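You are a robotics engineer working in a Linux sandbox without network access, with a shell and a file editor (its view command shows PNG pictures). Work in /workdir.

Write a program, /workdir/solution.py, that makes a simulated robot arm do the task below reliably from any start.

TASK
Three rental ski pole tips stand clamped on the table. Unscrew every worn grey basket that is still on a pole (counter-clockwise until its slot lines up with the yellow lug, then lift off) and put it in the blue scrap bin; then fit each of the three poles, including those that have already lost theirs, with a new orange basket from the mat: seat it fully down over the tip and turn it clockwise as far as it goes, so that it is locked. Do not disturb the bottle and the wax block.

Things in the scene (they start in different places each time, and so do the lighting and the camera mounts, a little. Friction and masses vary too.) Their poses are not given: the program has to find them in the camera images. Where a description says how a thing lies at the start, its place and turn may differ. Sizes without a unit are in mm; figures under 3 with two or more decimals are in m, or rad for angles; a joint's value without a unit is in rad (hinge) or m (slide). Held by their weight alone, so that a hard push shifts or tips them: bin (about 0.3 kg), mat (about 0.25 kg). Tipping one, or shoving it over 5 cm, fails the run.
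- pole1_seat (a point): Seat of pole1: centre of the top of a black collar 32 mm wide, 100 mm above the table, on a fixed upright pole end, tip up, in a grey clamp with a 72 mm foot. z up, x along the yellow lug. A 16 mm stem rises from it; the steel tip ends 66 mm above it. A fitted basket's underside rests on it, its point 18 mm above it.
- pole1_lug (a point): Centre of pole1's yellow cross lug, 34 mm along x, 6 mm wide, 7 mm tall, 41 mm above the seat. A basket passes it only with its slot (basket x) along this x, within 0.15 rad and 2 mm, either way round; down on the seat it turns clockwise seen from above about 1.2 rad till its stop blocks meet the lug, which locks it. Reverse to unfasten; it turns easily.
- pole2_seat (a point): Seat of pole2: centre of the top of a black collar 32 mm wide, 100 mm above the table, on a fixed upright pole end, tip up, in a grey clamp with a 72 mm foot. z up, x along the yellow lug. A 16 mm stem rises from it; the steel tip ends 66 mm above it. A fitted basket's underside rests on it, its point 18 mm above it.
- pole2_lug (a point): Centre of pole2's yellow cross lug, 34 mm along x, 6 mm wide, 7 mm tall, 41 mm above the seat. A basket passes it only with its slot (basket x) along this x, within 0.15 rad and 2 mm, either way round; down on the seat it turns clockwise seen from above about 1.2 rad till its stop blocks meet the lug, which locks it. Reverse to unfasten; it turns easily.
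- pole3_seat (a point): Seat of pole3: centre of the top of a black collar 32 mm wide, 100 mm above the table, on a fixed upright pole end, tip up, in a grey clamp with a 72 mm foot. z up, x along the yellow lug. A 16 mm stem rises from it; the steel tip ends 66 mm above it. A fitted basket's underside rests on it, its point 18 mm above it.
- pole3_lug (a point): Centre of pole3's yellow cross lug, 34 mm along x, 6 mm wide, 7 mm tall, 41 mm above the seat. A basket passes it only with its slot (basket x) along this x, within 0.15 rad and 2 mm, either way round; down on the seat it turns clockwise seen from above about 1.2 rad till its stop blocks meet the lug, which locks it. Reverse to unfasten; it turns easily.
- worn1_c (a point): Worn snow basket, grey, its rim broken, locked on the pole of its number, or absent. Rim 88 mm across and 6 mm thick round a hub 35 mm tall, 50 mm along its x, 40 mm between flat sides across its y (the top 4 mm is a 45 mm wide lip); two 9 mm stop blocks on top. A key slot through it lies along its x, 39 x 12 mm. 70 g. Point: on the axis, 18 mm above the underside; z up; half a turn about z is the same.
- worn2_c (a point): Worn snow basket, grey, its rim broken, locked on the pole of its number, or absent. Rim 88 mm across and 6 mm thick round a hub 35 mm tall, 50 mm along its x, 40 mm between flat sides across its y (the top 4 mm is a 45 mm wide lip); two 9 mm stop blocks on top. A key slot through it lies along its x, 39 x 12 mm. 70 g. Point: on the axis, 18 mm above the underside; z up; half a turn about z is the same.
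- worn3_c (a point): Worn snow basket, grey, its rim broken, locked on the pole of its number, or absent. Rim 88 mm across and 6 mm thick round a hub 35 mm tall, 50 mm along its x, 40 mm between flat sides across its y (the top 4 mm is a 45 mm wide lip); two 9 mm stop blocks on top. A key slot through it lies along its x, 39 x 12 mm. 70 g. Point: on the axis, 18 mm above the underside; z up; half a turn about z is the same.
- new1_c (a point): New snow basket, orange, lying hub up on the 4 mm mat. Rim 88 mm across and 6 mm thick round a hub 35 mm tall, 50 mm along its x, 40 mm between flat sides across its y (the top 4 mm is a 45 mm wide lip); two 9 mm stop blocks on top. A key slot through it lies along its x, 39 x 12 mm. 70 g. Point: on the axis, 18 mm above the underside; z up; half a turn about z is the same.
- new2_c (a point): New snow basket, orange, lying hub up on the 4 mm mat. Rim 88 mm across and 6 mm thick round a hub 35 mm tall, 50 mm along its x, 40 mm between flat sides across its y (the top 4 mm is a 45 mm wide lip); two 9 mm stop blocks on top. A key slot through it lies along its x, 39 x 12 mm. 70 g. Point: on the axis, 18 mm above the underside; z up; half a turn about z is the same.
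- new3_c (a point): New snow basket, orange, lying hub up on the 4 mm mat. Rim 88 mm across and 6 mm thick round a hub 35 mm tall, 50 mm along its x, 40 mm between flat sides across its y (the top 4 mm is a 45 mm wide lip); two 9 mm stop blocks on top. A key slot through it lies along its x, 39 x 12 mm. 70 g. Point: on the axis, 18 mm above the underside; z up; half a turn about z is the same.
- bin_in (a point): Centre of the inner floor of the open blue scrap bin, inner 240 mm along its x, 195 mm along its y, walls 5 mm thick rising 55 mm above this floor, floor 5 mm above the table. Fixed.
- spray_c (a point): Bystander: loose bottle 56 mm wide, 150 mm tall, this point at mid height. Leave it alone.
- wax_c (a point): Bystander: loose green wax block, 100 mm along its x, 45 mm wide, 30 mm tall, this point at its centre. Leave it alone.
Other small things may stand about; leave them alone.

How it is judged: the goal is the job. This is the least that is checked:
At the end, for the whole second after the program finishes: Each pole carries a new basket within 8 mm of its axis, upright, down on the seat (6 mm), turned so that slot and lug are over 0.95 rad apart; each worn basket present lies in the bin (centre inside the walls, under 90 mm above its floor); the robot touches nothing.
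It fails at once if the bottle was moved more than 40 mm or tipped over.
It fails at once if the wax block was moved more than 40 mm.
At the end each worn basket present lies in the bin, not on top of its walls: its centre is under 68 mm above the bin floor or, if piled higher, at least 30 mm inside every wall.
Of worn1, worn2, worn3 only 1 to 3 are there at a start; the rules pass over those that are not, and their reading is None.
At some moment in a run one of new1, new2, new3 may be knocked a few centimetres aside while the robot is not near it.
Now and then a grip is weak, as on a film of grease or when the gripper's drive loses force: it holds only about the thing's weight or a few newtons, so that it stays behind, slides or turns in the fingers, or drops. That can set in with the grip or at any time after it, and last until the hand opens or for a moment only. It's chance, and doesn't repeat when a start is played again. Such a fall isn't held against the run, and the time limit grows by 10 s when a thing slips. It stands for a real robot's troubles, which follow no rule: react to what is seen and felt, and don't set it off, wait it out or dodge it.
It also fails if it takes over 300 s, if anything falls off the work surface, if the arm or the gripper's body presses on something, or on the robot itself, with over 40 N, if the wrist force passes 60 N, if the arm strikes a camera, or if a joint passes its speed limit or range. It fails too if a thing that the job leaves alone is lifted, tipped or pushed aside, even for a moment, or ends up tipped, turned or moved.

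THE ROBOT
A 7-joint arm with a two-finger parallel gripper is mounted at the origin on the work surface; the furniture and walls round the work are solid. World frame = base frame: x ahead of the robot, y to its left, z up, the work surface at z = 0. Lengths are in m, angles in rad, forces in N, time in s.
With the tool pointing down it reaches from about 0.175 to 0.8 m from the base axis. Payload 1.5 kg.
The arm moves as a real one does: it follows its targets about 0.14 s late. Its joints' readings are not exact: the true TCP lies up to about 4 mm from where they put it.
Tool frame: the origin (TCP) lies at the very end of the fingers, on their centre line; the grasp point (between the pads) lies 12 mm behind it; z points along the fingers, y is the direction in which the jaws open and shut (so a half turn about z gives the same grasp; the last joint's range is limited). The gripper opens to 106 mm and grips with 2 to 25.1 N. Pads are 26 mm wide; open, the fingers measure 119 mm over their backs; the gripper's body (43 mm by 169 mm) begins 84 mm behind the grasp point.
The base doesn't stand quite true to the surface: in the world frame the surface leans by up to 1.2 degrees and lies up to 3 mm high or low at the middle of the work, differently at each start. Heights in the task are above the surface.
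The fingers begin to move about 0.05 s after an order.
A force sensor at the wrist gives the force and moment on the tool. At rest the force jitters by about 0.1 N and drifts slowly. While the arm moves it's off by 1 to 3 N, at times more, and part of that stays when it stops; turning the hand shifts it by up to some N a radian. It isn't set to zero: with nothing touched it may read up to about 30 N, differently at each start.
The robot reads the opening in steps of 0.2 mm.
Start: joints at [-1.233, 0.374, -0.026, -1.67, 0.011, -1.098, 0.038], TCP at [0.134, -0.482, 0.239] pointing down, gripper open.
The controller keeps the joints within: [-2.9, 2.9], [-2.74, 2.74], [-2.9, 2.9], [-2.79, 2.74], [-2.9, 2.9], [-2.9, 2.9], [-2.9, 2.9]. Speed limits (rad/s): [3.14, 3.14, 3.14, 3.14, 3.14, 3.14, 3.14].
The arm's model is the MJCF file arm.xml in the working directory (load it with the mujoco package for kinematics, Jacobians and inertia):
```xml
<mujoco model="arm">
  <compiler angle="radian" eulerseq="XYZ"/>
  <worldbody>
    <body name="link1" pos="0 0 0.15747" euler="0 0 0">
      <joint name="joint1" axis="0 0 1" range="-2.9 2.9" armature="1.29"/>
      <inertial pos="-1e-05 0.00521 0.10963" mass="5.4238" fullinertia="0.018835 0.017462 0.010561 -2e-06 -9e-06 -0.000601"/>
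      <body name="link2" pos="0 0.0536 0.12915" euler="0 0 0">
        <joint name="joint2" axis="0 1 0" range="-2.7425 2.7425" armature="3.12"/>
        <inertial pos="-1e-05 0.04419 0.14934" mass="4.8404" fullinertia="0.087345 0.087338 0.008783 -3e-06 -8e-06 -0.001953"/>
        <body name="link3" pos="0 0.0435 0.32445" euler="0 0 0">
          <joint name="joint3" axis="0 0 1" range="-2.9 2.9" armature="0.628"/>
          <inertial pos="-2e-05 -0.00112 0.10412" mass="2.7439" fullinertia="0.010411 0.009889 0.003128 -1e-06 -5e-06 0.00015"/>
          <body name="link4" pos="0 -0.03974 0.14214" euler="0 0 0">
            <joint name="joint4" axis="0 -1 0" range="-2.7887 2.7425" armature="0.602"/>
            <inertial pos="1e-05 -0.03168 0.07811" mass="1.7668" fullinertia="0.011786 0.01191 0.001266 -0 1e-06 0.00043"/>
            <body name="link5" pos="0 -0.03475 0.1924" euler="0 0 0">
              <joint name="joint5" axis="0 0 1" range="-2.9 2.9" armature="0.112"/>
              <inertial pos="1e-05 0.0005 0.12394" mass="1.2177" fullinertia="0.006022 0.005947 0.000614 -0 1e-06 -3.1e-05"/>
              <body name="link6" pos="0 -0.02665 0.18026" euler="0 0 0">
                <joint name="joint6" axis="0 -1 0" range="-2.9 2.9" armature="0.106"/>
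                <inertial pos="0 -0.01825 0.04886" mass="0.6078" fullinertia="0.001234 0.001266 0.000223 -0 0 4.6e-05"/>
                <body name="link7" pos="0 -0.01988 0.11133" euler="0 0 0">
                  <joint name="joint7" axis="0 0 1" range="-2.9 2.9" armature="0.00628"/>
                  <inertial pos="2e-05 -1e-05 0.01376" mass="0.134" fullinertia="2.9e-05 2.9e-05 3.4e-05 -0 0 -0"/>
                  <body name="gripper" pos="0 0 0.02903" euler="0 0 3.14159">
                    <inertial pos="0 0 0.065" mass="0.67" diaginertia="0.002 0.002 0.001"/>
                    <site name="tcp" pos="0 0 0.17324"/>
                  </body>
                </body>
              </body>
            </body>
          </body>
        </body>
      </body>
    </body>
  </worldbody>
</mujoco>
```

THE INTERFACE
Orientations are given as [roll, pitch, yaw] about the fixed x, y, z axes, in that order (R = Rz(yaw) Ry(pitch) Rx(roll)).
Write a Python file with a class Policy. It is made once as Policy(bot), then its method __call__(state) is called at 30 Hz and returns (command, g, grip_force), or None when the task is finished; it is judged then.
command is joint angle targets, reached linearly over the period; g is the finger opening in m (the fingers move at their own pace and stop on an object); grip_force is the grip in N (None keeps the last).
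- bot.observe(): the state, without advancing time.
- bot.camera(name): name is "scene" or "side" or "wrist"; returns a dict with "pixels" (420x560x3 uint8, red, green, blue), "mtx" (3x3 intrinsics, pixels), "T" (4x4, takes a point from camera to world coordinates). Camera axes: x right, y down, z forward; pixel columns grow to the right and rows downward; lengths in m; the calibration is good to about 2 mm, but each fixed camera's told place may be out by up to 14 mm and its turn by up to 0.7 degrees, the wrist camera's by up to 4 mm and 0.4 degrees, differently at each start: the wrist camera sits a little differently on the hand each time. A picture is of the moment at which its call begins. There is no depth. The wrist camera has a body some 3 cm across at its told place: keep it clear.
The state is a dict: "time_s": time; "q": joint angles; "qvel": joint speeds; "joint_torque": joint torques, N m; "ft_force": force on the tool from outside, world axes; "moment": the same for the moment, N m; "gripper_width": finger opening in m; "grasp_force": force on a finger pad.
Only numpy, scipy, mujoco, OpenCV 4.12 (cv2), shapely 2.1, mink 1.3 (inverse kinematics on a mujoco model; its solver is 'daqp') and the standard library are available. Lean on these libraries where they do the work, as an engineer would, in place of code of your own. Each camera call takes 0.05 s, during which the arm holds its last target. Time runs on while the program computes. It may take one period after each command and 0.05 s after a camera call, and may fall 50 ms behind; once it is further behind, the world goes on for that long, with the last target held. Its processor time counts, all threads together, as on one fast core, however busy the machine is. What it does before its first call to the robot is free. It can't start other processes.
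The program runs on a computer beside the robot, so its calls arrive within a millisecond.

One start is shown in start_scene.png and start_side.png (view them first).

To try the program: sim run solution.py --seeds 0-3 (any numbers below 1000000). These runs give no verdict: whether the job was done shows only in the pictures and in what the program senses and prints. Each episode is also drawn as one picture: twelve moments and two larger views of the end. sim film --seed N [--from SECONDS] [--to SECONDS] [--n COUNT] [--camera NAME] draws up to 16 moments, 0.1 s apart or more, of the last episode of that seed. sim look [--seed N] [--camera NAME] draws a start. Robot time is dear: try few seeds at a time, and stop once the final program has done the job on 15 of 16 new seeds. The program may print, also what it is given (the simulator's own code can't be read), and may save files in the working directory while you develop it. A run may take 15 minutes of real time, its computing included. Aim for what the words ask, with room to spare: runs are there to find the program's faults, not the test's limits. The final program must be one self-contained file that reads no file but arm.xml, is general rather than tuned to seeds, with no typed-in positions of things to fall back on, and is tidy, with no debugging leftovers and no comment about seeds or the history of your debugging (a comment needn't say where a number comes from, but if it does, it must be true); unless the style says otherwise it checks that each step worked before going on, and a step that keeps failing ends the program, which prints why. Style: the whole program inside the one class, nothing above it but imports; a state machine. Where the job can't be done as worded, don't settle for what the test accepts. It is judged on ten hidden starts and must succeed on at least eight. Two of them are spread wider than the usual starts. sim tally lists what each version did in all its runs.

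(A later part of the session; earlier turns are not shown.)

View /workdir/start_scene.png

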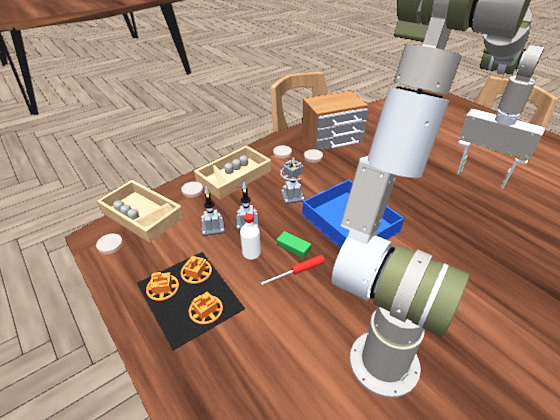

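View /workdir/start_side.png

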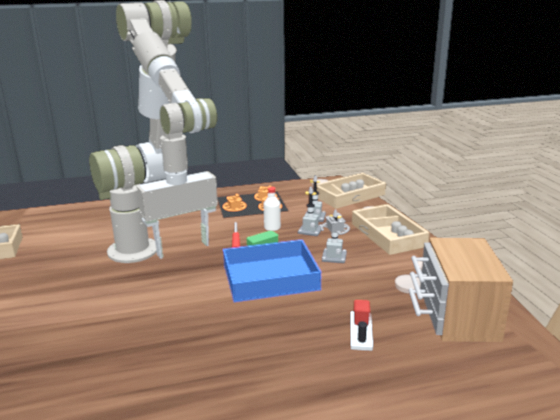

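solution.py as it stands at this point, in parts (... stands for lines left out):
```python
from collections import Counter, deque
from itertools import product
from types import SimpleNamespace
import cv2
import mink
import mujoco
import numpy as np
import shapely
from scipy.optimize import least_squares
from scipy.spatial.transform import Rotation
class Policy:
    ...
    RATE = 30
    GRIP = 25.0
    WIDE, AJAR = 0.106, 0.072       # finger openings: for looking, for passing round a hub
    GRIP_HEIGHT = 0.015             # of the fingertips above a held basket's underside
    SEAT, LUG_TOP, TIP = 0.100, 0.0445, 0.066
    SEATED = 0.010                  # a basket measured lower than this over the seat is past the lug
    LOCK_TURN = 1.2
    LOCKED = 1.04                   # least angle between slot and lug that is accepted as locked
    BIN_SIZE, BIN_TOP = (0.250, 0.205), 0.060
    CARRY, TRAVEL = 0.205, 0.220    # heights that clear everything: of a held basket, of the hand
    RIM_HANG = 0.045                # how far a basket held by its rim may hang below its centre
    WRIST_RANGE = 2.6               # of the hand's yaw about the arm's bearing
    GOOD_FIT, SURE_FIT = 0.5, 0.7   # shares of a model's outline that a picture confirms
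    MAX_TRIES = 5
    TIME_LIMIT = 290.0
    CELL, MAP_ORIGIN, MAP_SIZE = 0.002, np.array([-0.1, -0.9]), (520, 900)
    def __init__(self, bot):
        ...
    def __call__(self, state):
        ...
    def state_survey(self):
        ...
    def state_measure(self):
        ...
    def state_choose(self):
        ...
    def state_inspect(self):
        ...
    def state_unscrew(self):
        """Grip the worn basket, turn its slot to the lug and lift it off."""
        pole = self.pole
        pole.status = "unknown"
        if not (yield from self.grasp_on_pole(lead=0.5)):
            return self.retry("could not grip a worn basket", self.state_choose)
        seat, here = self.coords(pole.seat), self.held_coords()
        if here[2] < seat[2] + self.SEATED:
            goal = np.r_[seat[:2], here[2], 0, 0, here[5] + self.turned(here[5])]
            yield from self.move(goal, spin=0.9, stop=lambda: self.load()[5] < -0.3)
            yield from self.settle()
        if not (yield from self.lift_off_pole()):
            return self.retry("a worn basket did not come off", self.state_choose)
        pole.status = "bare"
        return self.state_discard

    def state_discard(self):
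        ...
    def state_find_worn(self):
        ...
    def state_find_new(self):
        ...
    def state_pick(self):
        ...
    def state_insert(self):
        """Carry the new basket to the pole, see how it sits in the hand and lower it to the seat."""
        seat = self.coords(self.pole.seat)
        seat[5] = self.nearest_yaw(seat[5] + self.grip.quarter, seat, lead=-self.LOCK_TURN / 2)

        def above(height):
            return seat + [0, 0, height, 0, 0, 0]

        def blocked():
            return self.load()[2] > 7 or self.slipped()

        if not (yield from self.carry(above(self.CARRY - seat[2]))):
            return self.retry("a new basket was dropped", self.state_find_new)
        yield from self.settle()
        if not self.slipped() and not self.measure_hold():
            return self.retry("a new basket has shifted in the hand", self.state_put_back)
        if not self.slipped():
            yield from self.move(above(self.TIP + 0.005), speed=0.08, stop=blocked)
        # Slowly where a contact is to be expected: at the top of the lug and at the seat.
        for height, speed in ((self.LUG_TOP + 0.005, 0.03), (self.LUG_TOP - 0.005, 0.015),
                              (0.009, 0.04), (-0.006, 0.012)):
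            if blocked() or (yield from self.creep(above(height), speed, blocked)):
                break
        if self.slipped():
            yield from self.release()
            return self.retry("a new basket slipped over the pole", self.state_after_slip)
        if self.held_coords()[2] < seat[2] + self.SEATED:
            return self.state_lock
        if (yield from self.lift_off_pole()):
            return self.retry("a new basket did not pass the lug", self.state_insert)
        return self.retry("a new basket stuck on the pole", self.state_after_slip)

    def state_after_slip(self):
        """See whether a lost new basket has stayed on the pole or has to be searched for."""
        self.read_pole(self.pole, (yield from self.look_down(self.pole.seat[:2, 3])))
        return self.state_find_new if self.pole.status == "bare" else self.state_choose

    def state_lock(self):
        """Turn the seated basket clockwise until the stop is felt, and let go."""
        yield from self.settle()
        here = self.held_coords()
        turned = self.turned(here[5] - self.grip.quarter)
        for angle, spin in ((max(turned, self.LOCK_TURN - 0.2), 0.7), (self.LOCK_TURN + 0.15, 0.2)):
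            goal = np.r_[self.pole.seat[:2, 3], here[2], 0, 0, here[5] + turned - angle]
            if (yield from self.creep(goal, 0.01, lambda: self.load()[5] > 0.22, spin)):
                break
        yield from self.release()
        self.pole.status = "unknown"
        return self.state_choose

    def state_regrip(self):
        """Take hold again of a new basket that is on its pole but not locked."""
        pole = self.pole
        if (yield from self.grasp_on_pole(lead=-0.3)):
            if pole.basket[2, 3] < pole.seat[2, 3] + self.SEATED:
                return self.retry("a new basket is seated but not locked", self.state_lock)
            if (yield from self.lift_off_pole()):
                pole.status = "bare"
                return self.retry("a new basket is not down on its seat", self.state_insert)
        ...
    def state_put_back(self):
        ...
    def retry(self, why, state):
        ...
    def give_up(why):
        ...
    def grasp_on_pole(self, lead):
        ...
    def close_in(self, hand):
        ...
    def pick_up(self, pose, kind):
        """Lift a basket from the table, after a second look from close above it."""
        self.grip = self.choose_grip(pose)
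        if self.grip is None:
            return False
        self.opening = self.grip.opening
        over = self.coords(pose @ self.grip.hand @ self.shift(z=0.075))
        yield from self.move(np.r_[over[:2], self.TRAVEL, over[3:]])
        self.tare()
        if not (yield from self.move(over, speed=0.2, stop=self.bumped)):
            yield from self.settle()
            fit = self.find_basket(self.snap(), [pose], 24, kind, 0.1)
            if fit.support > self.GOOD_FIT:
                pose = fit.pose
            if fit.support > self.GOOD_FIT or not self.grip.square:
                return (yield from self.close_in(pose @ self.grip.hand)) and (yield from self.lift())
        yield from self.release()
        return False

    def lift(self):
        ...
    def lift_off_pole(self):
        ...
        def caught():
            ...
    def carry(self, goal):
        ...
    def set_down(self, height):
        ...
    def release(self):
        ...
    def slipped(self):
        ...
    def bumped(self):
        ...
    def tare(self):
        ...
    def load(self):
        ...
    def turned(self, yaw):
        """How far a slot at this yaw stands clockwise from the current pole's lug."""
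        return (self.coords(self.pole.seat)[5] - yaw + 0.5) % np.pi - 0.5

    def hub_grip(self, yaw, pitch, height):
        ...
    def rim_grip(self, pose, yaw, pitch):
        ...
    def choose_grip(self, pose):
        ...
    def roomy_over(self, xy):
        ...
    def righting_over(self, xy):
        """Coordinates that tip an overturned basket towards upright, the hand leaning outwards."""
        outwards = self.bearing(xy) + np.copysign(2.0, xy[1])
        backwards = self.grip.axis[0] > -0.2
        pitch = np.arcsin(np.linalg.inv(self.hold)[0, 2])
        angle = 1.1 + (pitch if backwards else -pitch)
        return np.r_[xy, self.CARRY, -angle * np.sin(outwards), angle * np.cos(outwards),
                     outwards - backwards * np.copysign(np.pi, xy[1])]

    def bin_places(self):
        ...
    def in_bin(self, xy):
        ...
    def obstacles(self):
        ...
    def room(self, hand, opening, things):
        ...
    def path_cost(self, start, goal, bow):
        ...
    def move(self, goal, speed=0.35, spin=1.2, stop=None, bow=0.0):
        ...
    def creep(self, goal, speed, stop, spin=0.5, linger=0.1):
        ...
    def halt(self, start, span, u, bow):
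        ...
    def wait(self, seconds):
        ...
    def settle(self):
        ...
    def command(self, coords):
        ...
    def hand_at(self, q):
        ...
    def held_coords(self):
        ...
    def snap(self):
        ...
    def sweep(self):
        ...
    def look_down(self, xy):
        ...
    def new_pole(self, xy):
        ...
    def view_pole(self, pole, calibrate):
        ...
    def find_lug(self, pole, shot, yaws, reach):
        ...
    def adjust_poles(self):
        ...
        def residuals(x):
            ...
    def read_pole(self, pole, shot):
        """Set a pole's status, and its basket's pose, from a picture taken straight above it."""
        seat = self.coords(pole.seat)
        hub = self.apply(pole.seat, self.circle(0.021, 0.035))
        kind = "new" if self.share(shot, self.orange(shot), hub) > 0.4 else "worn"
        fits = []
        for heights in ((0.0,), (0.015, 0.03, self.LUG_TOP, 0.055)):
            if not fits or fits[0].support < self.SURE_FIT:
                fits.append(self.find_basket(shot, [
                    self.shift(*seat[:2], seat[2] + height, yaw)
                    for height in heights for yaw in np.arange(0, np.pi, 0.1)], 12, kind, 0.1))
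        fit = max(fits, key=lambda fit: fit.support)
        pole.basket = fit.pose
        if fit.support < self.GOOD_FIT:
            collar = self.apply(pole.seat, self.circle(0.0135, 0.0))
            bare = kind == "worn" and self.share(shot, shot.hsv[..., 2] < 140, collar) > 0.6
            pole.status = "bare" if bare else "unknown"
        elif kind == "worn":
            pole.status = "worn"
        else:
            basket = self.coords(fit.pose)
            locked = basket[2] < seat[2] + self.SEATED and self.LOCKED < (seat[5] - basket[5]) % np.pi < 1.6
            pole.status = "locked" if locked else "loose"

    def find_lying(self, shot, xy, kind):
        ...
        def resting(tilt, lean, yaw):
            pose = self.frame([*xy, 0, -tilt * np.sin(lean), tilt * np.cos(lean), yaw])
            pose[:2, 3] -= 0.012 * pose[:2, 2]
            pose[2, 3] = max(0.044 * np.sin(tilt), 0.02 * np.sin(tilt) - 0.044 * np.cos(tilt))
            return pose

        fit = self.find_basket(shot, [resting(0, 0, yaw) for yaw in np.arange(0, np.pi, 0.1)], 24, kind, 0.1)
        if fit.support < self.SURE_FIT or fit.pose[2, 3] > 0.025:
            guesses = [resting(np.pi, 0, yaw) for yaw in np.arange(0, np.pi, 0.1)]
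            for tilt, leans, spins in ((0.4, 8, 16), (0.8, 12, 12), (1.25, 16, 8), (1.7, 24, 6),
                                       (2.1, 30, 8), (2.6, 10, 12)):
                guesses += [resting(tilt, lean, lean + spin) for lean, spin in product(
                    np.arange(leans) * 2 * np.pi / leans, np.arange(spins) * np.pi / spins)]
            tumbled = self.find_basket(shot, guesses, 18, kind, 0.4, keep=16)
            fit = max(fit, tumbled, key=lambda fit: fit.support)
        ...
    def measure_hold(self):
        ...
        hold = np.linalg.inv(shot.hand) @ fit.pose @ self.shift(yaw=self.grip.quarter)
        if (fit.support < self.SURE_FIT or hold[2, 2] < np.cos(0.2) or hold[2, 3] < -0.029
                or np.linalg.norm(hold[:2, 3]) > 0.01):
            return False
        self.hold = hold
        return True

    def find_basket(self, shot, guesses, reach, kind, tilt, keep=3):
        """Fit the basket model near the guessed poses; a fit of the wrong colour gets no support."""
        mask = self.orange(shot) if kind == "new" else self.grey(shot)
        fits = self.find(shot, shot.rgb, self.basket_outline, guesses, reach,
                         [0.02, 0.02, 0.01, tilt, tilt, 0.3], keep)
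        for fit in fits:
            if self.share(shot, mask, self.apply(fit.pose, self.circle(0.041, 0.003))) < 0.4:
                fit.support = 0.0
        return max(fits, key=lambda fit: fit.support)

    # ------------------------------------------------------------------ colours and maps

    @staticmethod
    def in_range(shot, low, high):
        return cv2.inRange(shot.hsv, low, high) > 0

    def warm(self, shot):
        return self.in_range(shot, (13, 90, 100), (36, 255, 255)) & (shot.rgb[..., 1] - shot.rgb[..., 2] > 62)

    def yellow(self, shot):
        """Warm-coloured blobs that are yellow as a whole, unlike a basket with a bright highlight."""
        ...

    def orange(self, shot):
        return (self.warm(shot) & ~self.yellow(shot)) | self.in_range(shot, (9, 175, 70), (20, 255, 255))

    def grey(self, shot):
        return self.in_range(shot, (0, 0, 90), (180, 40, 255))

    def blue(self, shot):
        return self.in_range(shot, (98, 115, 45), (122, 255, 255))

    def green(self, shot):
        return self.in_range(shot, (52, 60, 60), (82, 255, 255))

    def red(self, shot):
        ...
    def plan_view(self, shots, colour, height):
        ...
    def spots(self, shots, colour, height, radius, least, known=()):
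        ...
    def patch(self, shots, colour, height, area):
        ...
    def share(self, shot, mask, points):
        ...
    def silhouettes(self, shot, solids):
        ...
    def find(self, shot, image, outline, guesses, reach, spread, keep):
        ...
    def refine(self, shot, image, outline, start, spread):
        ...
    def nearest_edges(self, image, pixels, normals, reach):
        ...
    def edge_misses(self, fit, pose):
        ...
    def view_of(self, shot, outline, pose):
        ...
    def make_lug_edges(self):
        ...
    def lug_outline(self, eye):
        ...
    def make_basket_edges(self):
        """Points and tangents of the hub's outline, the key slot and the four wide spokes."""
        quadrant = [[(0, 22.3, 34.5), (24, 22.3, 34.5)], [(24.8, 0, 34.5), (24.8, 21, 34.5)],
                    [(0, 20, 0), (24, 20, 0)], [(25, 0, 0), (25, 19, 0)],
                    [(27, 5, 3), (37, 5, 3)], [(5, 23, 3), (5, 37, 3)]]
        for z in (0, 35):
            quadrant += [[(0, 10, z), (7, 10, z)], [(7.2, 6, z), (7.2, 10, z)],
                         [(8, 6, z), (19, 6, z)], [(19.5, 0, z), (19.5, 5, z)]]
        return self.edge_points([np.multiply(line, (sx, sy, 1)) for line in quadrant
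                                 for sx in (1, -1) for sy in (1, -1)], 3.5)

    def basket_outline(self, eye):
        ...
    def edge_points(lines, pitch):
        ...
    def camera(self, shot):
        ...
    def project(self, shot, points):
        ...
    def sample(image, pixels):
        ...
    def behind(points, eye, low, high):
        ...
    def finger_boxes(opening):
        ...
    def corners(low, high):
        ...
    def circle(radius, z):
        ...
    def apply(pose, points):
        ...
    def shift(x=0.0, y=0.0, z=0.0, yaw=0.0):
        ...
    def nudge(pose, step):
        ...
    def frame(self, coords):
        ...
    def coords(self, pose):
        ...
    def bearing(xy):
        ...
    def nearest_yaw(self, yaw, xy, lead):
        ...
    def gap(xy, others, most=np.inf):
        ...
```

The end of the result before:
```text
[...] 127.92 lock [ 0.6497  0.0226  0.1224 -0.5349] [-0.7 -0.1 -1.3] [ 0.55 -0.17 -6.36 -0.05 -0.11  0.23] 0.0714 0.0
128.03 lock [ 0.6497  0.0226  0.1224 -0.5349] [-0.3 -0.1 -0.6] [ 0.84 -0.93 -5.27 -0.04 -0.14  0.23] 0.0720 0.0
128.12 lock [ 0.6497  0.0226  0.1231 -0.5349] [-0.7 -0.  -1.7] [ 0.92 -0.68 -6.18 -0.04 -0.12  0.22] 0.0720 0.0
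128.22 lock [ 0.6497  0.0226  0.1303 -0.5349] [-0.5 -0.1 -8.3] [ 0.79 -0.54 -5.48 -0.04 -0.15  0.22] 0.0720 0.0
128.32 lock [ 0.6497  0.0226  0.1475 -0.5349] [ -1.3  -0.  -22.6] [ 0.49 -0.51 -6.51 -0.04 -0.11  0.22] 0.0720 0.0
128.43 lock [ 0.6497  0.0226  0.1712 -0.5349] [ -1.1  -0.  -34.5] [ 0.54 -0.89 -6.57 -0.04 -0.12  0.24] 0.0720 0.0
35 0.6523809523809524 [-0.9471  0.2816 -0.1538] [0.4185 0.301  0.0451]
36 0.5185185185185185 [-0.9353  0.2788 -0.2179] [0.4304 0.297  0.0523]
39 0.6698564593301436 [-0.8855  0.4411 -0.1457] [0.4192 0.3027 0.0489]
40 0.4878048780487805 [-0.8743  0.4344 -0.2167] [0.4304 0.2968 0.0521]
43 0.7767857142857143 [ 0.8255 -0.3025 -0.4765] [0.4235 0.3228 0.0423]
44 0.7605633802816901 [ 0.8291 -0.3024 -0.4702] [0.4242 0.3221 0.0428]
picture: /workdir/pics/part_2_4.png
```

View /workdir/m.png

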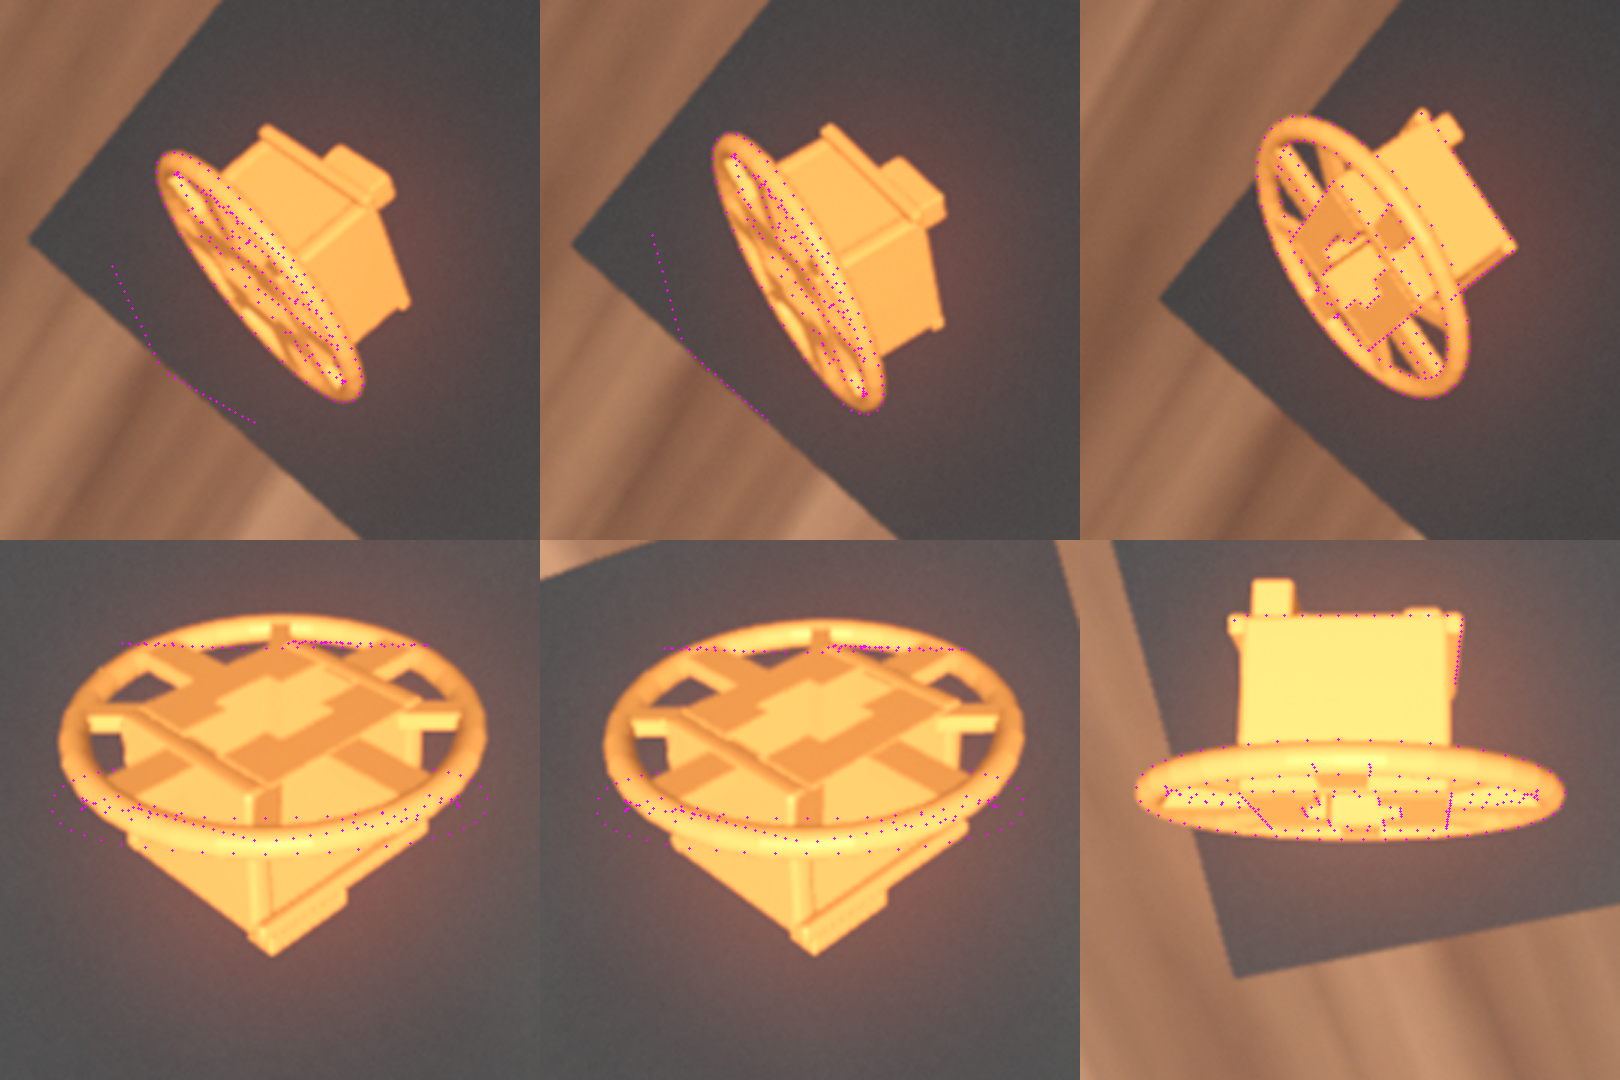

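```bash
cd /workdir; python - <<'E'
from dev.ed import Ed
e=Ed()
e.rep("np.copysign(2.0, xy[1])","np.copysign(np.pi / 2, xy[1])")
e.rep(", spin=0.9, stop=lambda: self.load()[5] < -0.3)",", spin=0.9)")
e.rep("- yaw + 0.5) % np.pi - 0.5","- yaw + 1.25) % np.pi - 1.25")
e.method('state_lock','''
    def state_lock(self):
        """Turn the seated basket clockwise until the stop is felt, and let go."""
        here = self.held_coords()
        aligned = here[5] + self.turned(here[5] - self.grip.quarter)

        def turned_by(angle):
            return np.r_[self.pole.seat[:2, 3], here[2], 0, 0, aligned - angle]

        # The moment's zero shifts as the hand turns, so it is taken just short of the stop.
        yield from self.move(turned_by(self.LOCK_TURN - 0.2), spin=0.8)
        yield from self.settle()
        yield from self.creep(turned_by(self.LOCK_TURN + 0.12), 0.01, lambda: self.load()[5] > 0.25, 0.15)
        yield from self.release()
        self.pole.status = "unknown"
        return self.state_choose
''')
e.method('find_basket','''
    def find_basket(self, shot, guesses, reach, kind, tilt, keep=3):
        """Fit the basket model near the guessed poses; a fit of the wrong colour gets no support."""
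        mask = self.colour_of(shot, kind)
        fits = self.find(shot, shot.rgb, self.basket_outline, guesses, reach,
                         [0.02, 0.02, 0.01, tilt, tilt, 0.3], keep)
        for fit in fits:
            if min(self.coverage(shot, mask, fit.pose)) < 0.4:
                fit.support = 0.0
        return max(fits, key=lambda fit: fit.support)

    def coverage(self, shot, mask, pose):
        """The shares of a basket's rim and of its hub that fall on a mask."""
        return [self.share(shot, mask, self.apply(pose, self.circle(radius, z)))
                for radius, z in ((0.041, 0.003), (0.020, 0.030))]
''')
e.rep('''            tumbled = self.find_basket(shot, guesses, 18, kind, 0.4, keep=16)
''','''            mask = self.colour_of(shot, kind)
            guesses = [pose for pose in guesses if self.coverage(shot, mask, pose)[1] > 0.35] or guesses
            tumbled = self.find_basket(shot, guesses, 18, kind, 0.4, keep=24)
''')
e.rep('''    def blue(self''','''    def colour_of(self, shot, kind):
        return self.orange(shot) if kind == "new" else self.grey(shot)

    def blue(self''')
e.rep("(0, 0, 90), (180, 40, 255)","(0, 0, 75), (180, 50, 255)")
e.rep('''                    [(27, 5, 3), (37, 5, 3)]''','''                    [(25, 20, 7), (25, 20, 30)], [(27, 5, 3), (37, 5, 3)]''')
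e.rep("(1.25, 16, 8), (1.7, 24, 6),\n                                       (2.1, 30, 8)","(1.25, 16, 8), (1.6, 24, 6),\n                                       (1.9, 30, 6), (2.1, 30, 8)")
e.save()
E
cat > dev/t3.py <<'E'
from dev.u import *
import time
p=policy();tiles=[]
for tag,idx in ((193674,29),(193674,35),(193674,39),(193674,43),(204651,34),(218030,27),(218030,29),(202465,25),(218489,22),(215742,22)):
    sh,f,l=loadrun(tag);p.mount_fix=f[-1][4];x=[q for q in f if q[0]==idx][-1];kind=x[1]
    s=sh[idx];xy=min(p.spots([s],p.grey if kind=='worn' else p.orange,.025,.035,.1),key=lambda q:np.linalg.norm(q-x[2][:2,3]))
    t=time.time();pose=p.find_lying(s,xy,kind);print(xy,None if pose is None else (pose[:3,2],pose[:3,3],p.find_basket(s,[pose],2,kind,.1).support,np.round(p.coverage(s,p.colour_of(s,kind),pose),2)),time.time()-t)
    tiles.append(overlay(p,s,pose if pose is not None else p.shift(*xy)))
cv2.imwrite('m.png',np.vstack([np.hstack(tiles[:5]),np.hstack(tiles[5:])]))
E
python -m dev.t3; python -m dev.t2 | cut -c1-110 | sed -n '1p;3p;9p;17p;21p'; python -m dev.lg 210526 24.6 26.4 5;python -m dev.lg 210526 59.5 62 5
```

View /workdir/m.png

```text
[0.432 0.19 ] (array([ 0.0942,  0.0321, -0.995 ]), array([0.4355, 0.1799, 0.0486]), np.float64(0.8784313725490196), array([1. , 0.9], dtype=float32)) 2.855522394180298
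[0.424 0.298] (array([ 0.9242, -0.267 , -0.273 ]), array([0.411 , 0.3031, 0.0445]), np.float64(0.7974137931034483), array([1., 1.], dtype=float32)) 2.909717082977295
[0.426 0.3  ] (array([ 0.8652, -0.4204, -0.2734]), array([0.4122, 0.3065, 0.0441]), np.float64(0.6419213973799127), array([1., 1.], dtype=float32)) 2.988243579864502
[0.436 0.322] (array([ 0.8255, -0.3006, -0.4777]), array([0.4235, 0.3228, 0.0421]), np.float64(0.7591836734693878), array([1., 1.], dtype=float32)) 3.000218391418457
[ 0.32  -0.402] (array([-0.7359, -0.6763, -0.0327]), array([ 0.3198, -0.3831,  0.0381]), np.float64(0.5491071428571429), array([0.56, 0.93], dtype=float32)) 3.090409994125366
[0.526 0.046] (array([-0.0336, -0.083 , -0.996 ]), array([0.5345, 0.0404, 0.0456]), np.float64(0.8549019607843137), array([1. , 0.9], dtype=float32)) 3.0816473960876465
[0.526 0.154] (array([ 0.6195, -0.621 , -0.4802]), array([0.5212, 0.1668, 0.0406]), np.float64(0.7905982905982906), array([1., 1.], dtype=float32)) 3.0606677532196045
[0.496 0.052] (array([-0.0543,  0.8749, -0.4812]), array([0.5006, 0.0387, 0.0375]), np.float64(0.683982683982684), array([0.88, 1.  ], dtype=float32)) 2.9972076416015625
[ 0.726 -0.01 ] (array([-0.8974,  0.0607, -0.437 ]), array([ 0.7378, -0.0159,  0.0375]), np.float64(0.7510204081632653), array([0.85, 1.  ], dtype=float32)) 3.1294548511505127
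[ 0.544 -0.248] (array([-0.0574, -0.0346, -0.9977]), array([ 0.5393, -0.2386,  0.0418]), np.float64(0.78125), array([0.77, 0.9 ], dtype=float32)) 3.065218210220337
[0.35 0.27] 0.8 0 [2.618 0.   ] [2.8   0.002] [ 1.38  1.1  -0.23 -1.83 -0.77 -1.09  2.8 ] tilt 1.0 handz [-0.5
[0.35 0.27] -0.8 0 [1.9 0. ] [1.929 0.   ] [ 1.21  1.03  0.   -1.89 -0.94 -1.22 -0.2 ] tilt 1.0 handz [-0.54  
[0.6  0.32] 0.8 0 [2.211 0.   ] [2.449 0.   ] [ 0.87  1.29  0.   -1.1  -0.98 -1.47  2.45] tilt 1.0 handz [-0.4
[ 0.3 -0.3] 0.8 0 [2.488 0.   ] [2.8 0. ] [-1.35  1.02  0.02 -1.75  0.89 -1.31 -2.8 ] tilt 1.0 handz [-0.63 -0
[ 0.58 -0.25] 0.8 0 [2.138 0.   ] [2.39 0.  ] [-0.8   1.21  0.   -1.1   0.97 -1.52 -2.39] tilt 1.0 handz [-0.3
24.66 unscrew [ 0.5475  0.1035  0.1448 -1.1724] [0.7 0.2 8.1] [-0.02  0.29  0.73  0.02  0.    0.  ] 0.0720 0.0
24.82 unscrew [ 0.5475  0.1035  0.1322 -1.1724] [ 0.4  0.  12.2] [-0.5   0.2   0.35  0.   -0.    0.01] 0.0720 0.0
24.99 unscrew [ 0.5475  0.1035  0.1219 -1.1724] [-0.  -0.1  9.8] [-0.01  0.19 -0.14  0.01 -0.   -0.01] 0.0720 0.0
25.16 unscrew [ 0.5475  0.1035  0.1186 -1.1724] [-0.2 -0.1  3.2] [-0.18  0.6   0.1   0.    0.01  0.02] 0.0720 0.0
25.32 unscrew [ 0.5475  0.1035  0.1186 -1.1724] [0.  0.  0.3] [-0.16  0.04  0.18  0.02  0.   -0.01] 0.0720 0.0
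25.49 unscrew [ 0.5475  0.1035  0.1186 -1.1724] [0.2 0.1 0.3] [-0.44 -0.12  0.3  -0.    0.02  0.03] 0.0720 0.0
25.66 unscrew [ 0.5475  0.1035  0.1186 -1.1724] [0.1 0.1 0.2] [ 0.02  0.2   0.2   0.   -0.   -0.01] 0.0720 0.0
25.82 unscrew [ 0.5475  0.1035  0.1186 -1.1724] [0. 0. 0.] [-0.13  0.04 -0.14 -0.01  0.    0.01] 0.0477 0.0
25.99 unscrew [ 0.5475  0.1035  0.1186 -1.1724] [-0.  -0.1  0. ] [-0.23  0.12  0.16 -0.    0.04 -0.  ] 0.0447 25.0
26.16 unscrew [ 0.5475  0.1035  0.1186 -1.1724] [-0. -0.  0.] [-0.11  0.21  0.19 -0.02  0.02 -0.01] 0.0449 2.4
26.32 unscrew [ 0.5475  0.1035  0.1186 -1.1724] [0. 0. 0.] [-0.03  0.1   0.25 -0.01 -0.01 -0.01] 0.0498 0.0
59.52 pick [ 0.5492 -0.4015  0.0456 -1.4992] [ 1.2 -0.2 11.9] [ 0.1   0.32  0.17  0.   -0.01 -0.  ] 0.0720 0.0
59.68 pick [ 0.5485 -0.4016  0.0334 -1.4992] [ 0.8  0.2 11.4] [ 0.15  0.05 -0.13  0.02 -0.   -0.  ] 0.0720 0.0
59.85 pick [ 0.5481 -0.4016  0.0283 -1.4992] [0.2 0.5 4.7] [ 0.35  0.14 -0.18  0.   -0.01 -0.01] 0.0720 0.0
60.02 pick [ 0.5481 -0.4016  0.0281 -1.4992] [-0.   0.2  0.4] [-0.02  0.09 -0.09  0.    0.01 -0.  ] 0.0720 0.0
60.18 pick [ 0.5481 -0.4016  0.0281 -1.4992] [ 0.3 -0.   0.3] [ 0.34  0.05 -0.14  0.02 -0.   -0.01] 0.0720 0.0
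60.35 pick [ 0.5481 -0.4016  0.0281 -1.4992] [ 0.1 -0.1  0.3] [-0.25  0.2   0.19  0.   -0.   -0.01] 0.0720 0.0
60.52 pick [ 0.5481 -0.4016  0.0281 -1.4992] [-0.  -0.1  0.1] [-0.14  0.09 -0.06  0.    0.01  0.  ] 0.0549 0.0
60.68 pick [ 0.5481 -0.4016  0.0281 -1.4992] [ 0.  -0.1  0. ] [-0.07 -0.22 -0.1  -0.   -0.01 -0.01] 0.0447 25.0
60.85 pick [ 0.5481 -0.4016  0.0281 -1.4992] [ 0.  -0.1  0.1] [-0.11 -0.17  0.06 -0.02 -0.01 -0.  ] 0.0449 5.7
61.02 pick [ 0.5481 -0.4016  0.0281 -1.4992] [-0. -0.  0.] [ 0.09 -0.15 -0.26 -0.   -0.02 -0.01] 0.0457 0.0
61.18 pick [ 0.5481 -0.4016  0.0281 -1.4992] [-0.1 -0.  -0. ] [ 0.17 -0.02 -0.14 -0.01 -0.02 -0.01] 0.0696 0.0
61.35 pick [ 0.5481 -0.4016  0.0281 -1.4992] [-0.2 -0.  -0. ] [-0.34  0.21 -0.04 -0.01 -0.    0.02] 0.0720 0.0
61.52 pick [ 0.5481 -0.4016  0.0303 -1.4992] [-0.2 -0.  -2.3] [-0.03 -0.15  0.14  0.01 -0.   -0.01] 0.0720 0.0
61.68 pick [ 0.5481 -0.4016  0.048  -1.4992] [ -1.    0.6 -18.5] [-0.65  0.05 -0.46  0.01  0.01 -0.01] 0.0720 0.0
61.85 pick [ 0.5481 -0.4016  0.0854 -1.4992] [ -1.7   0.8 -36.6] [ 0.24  0.16 -0.54  0.    0.    0.01] 0.0720 0.0
```

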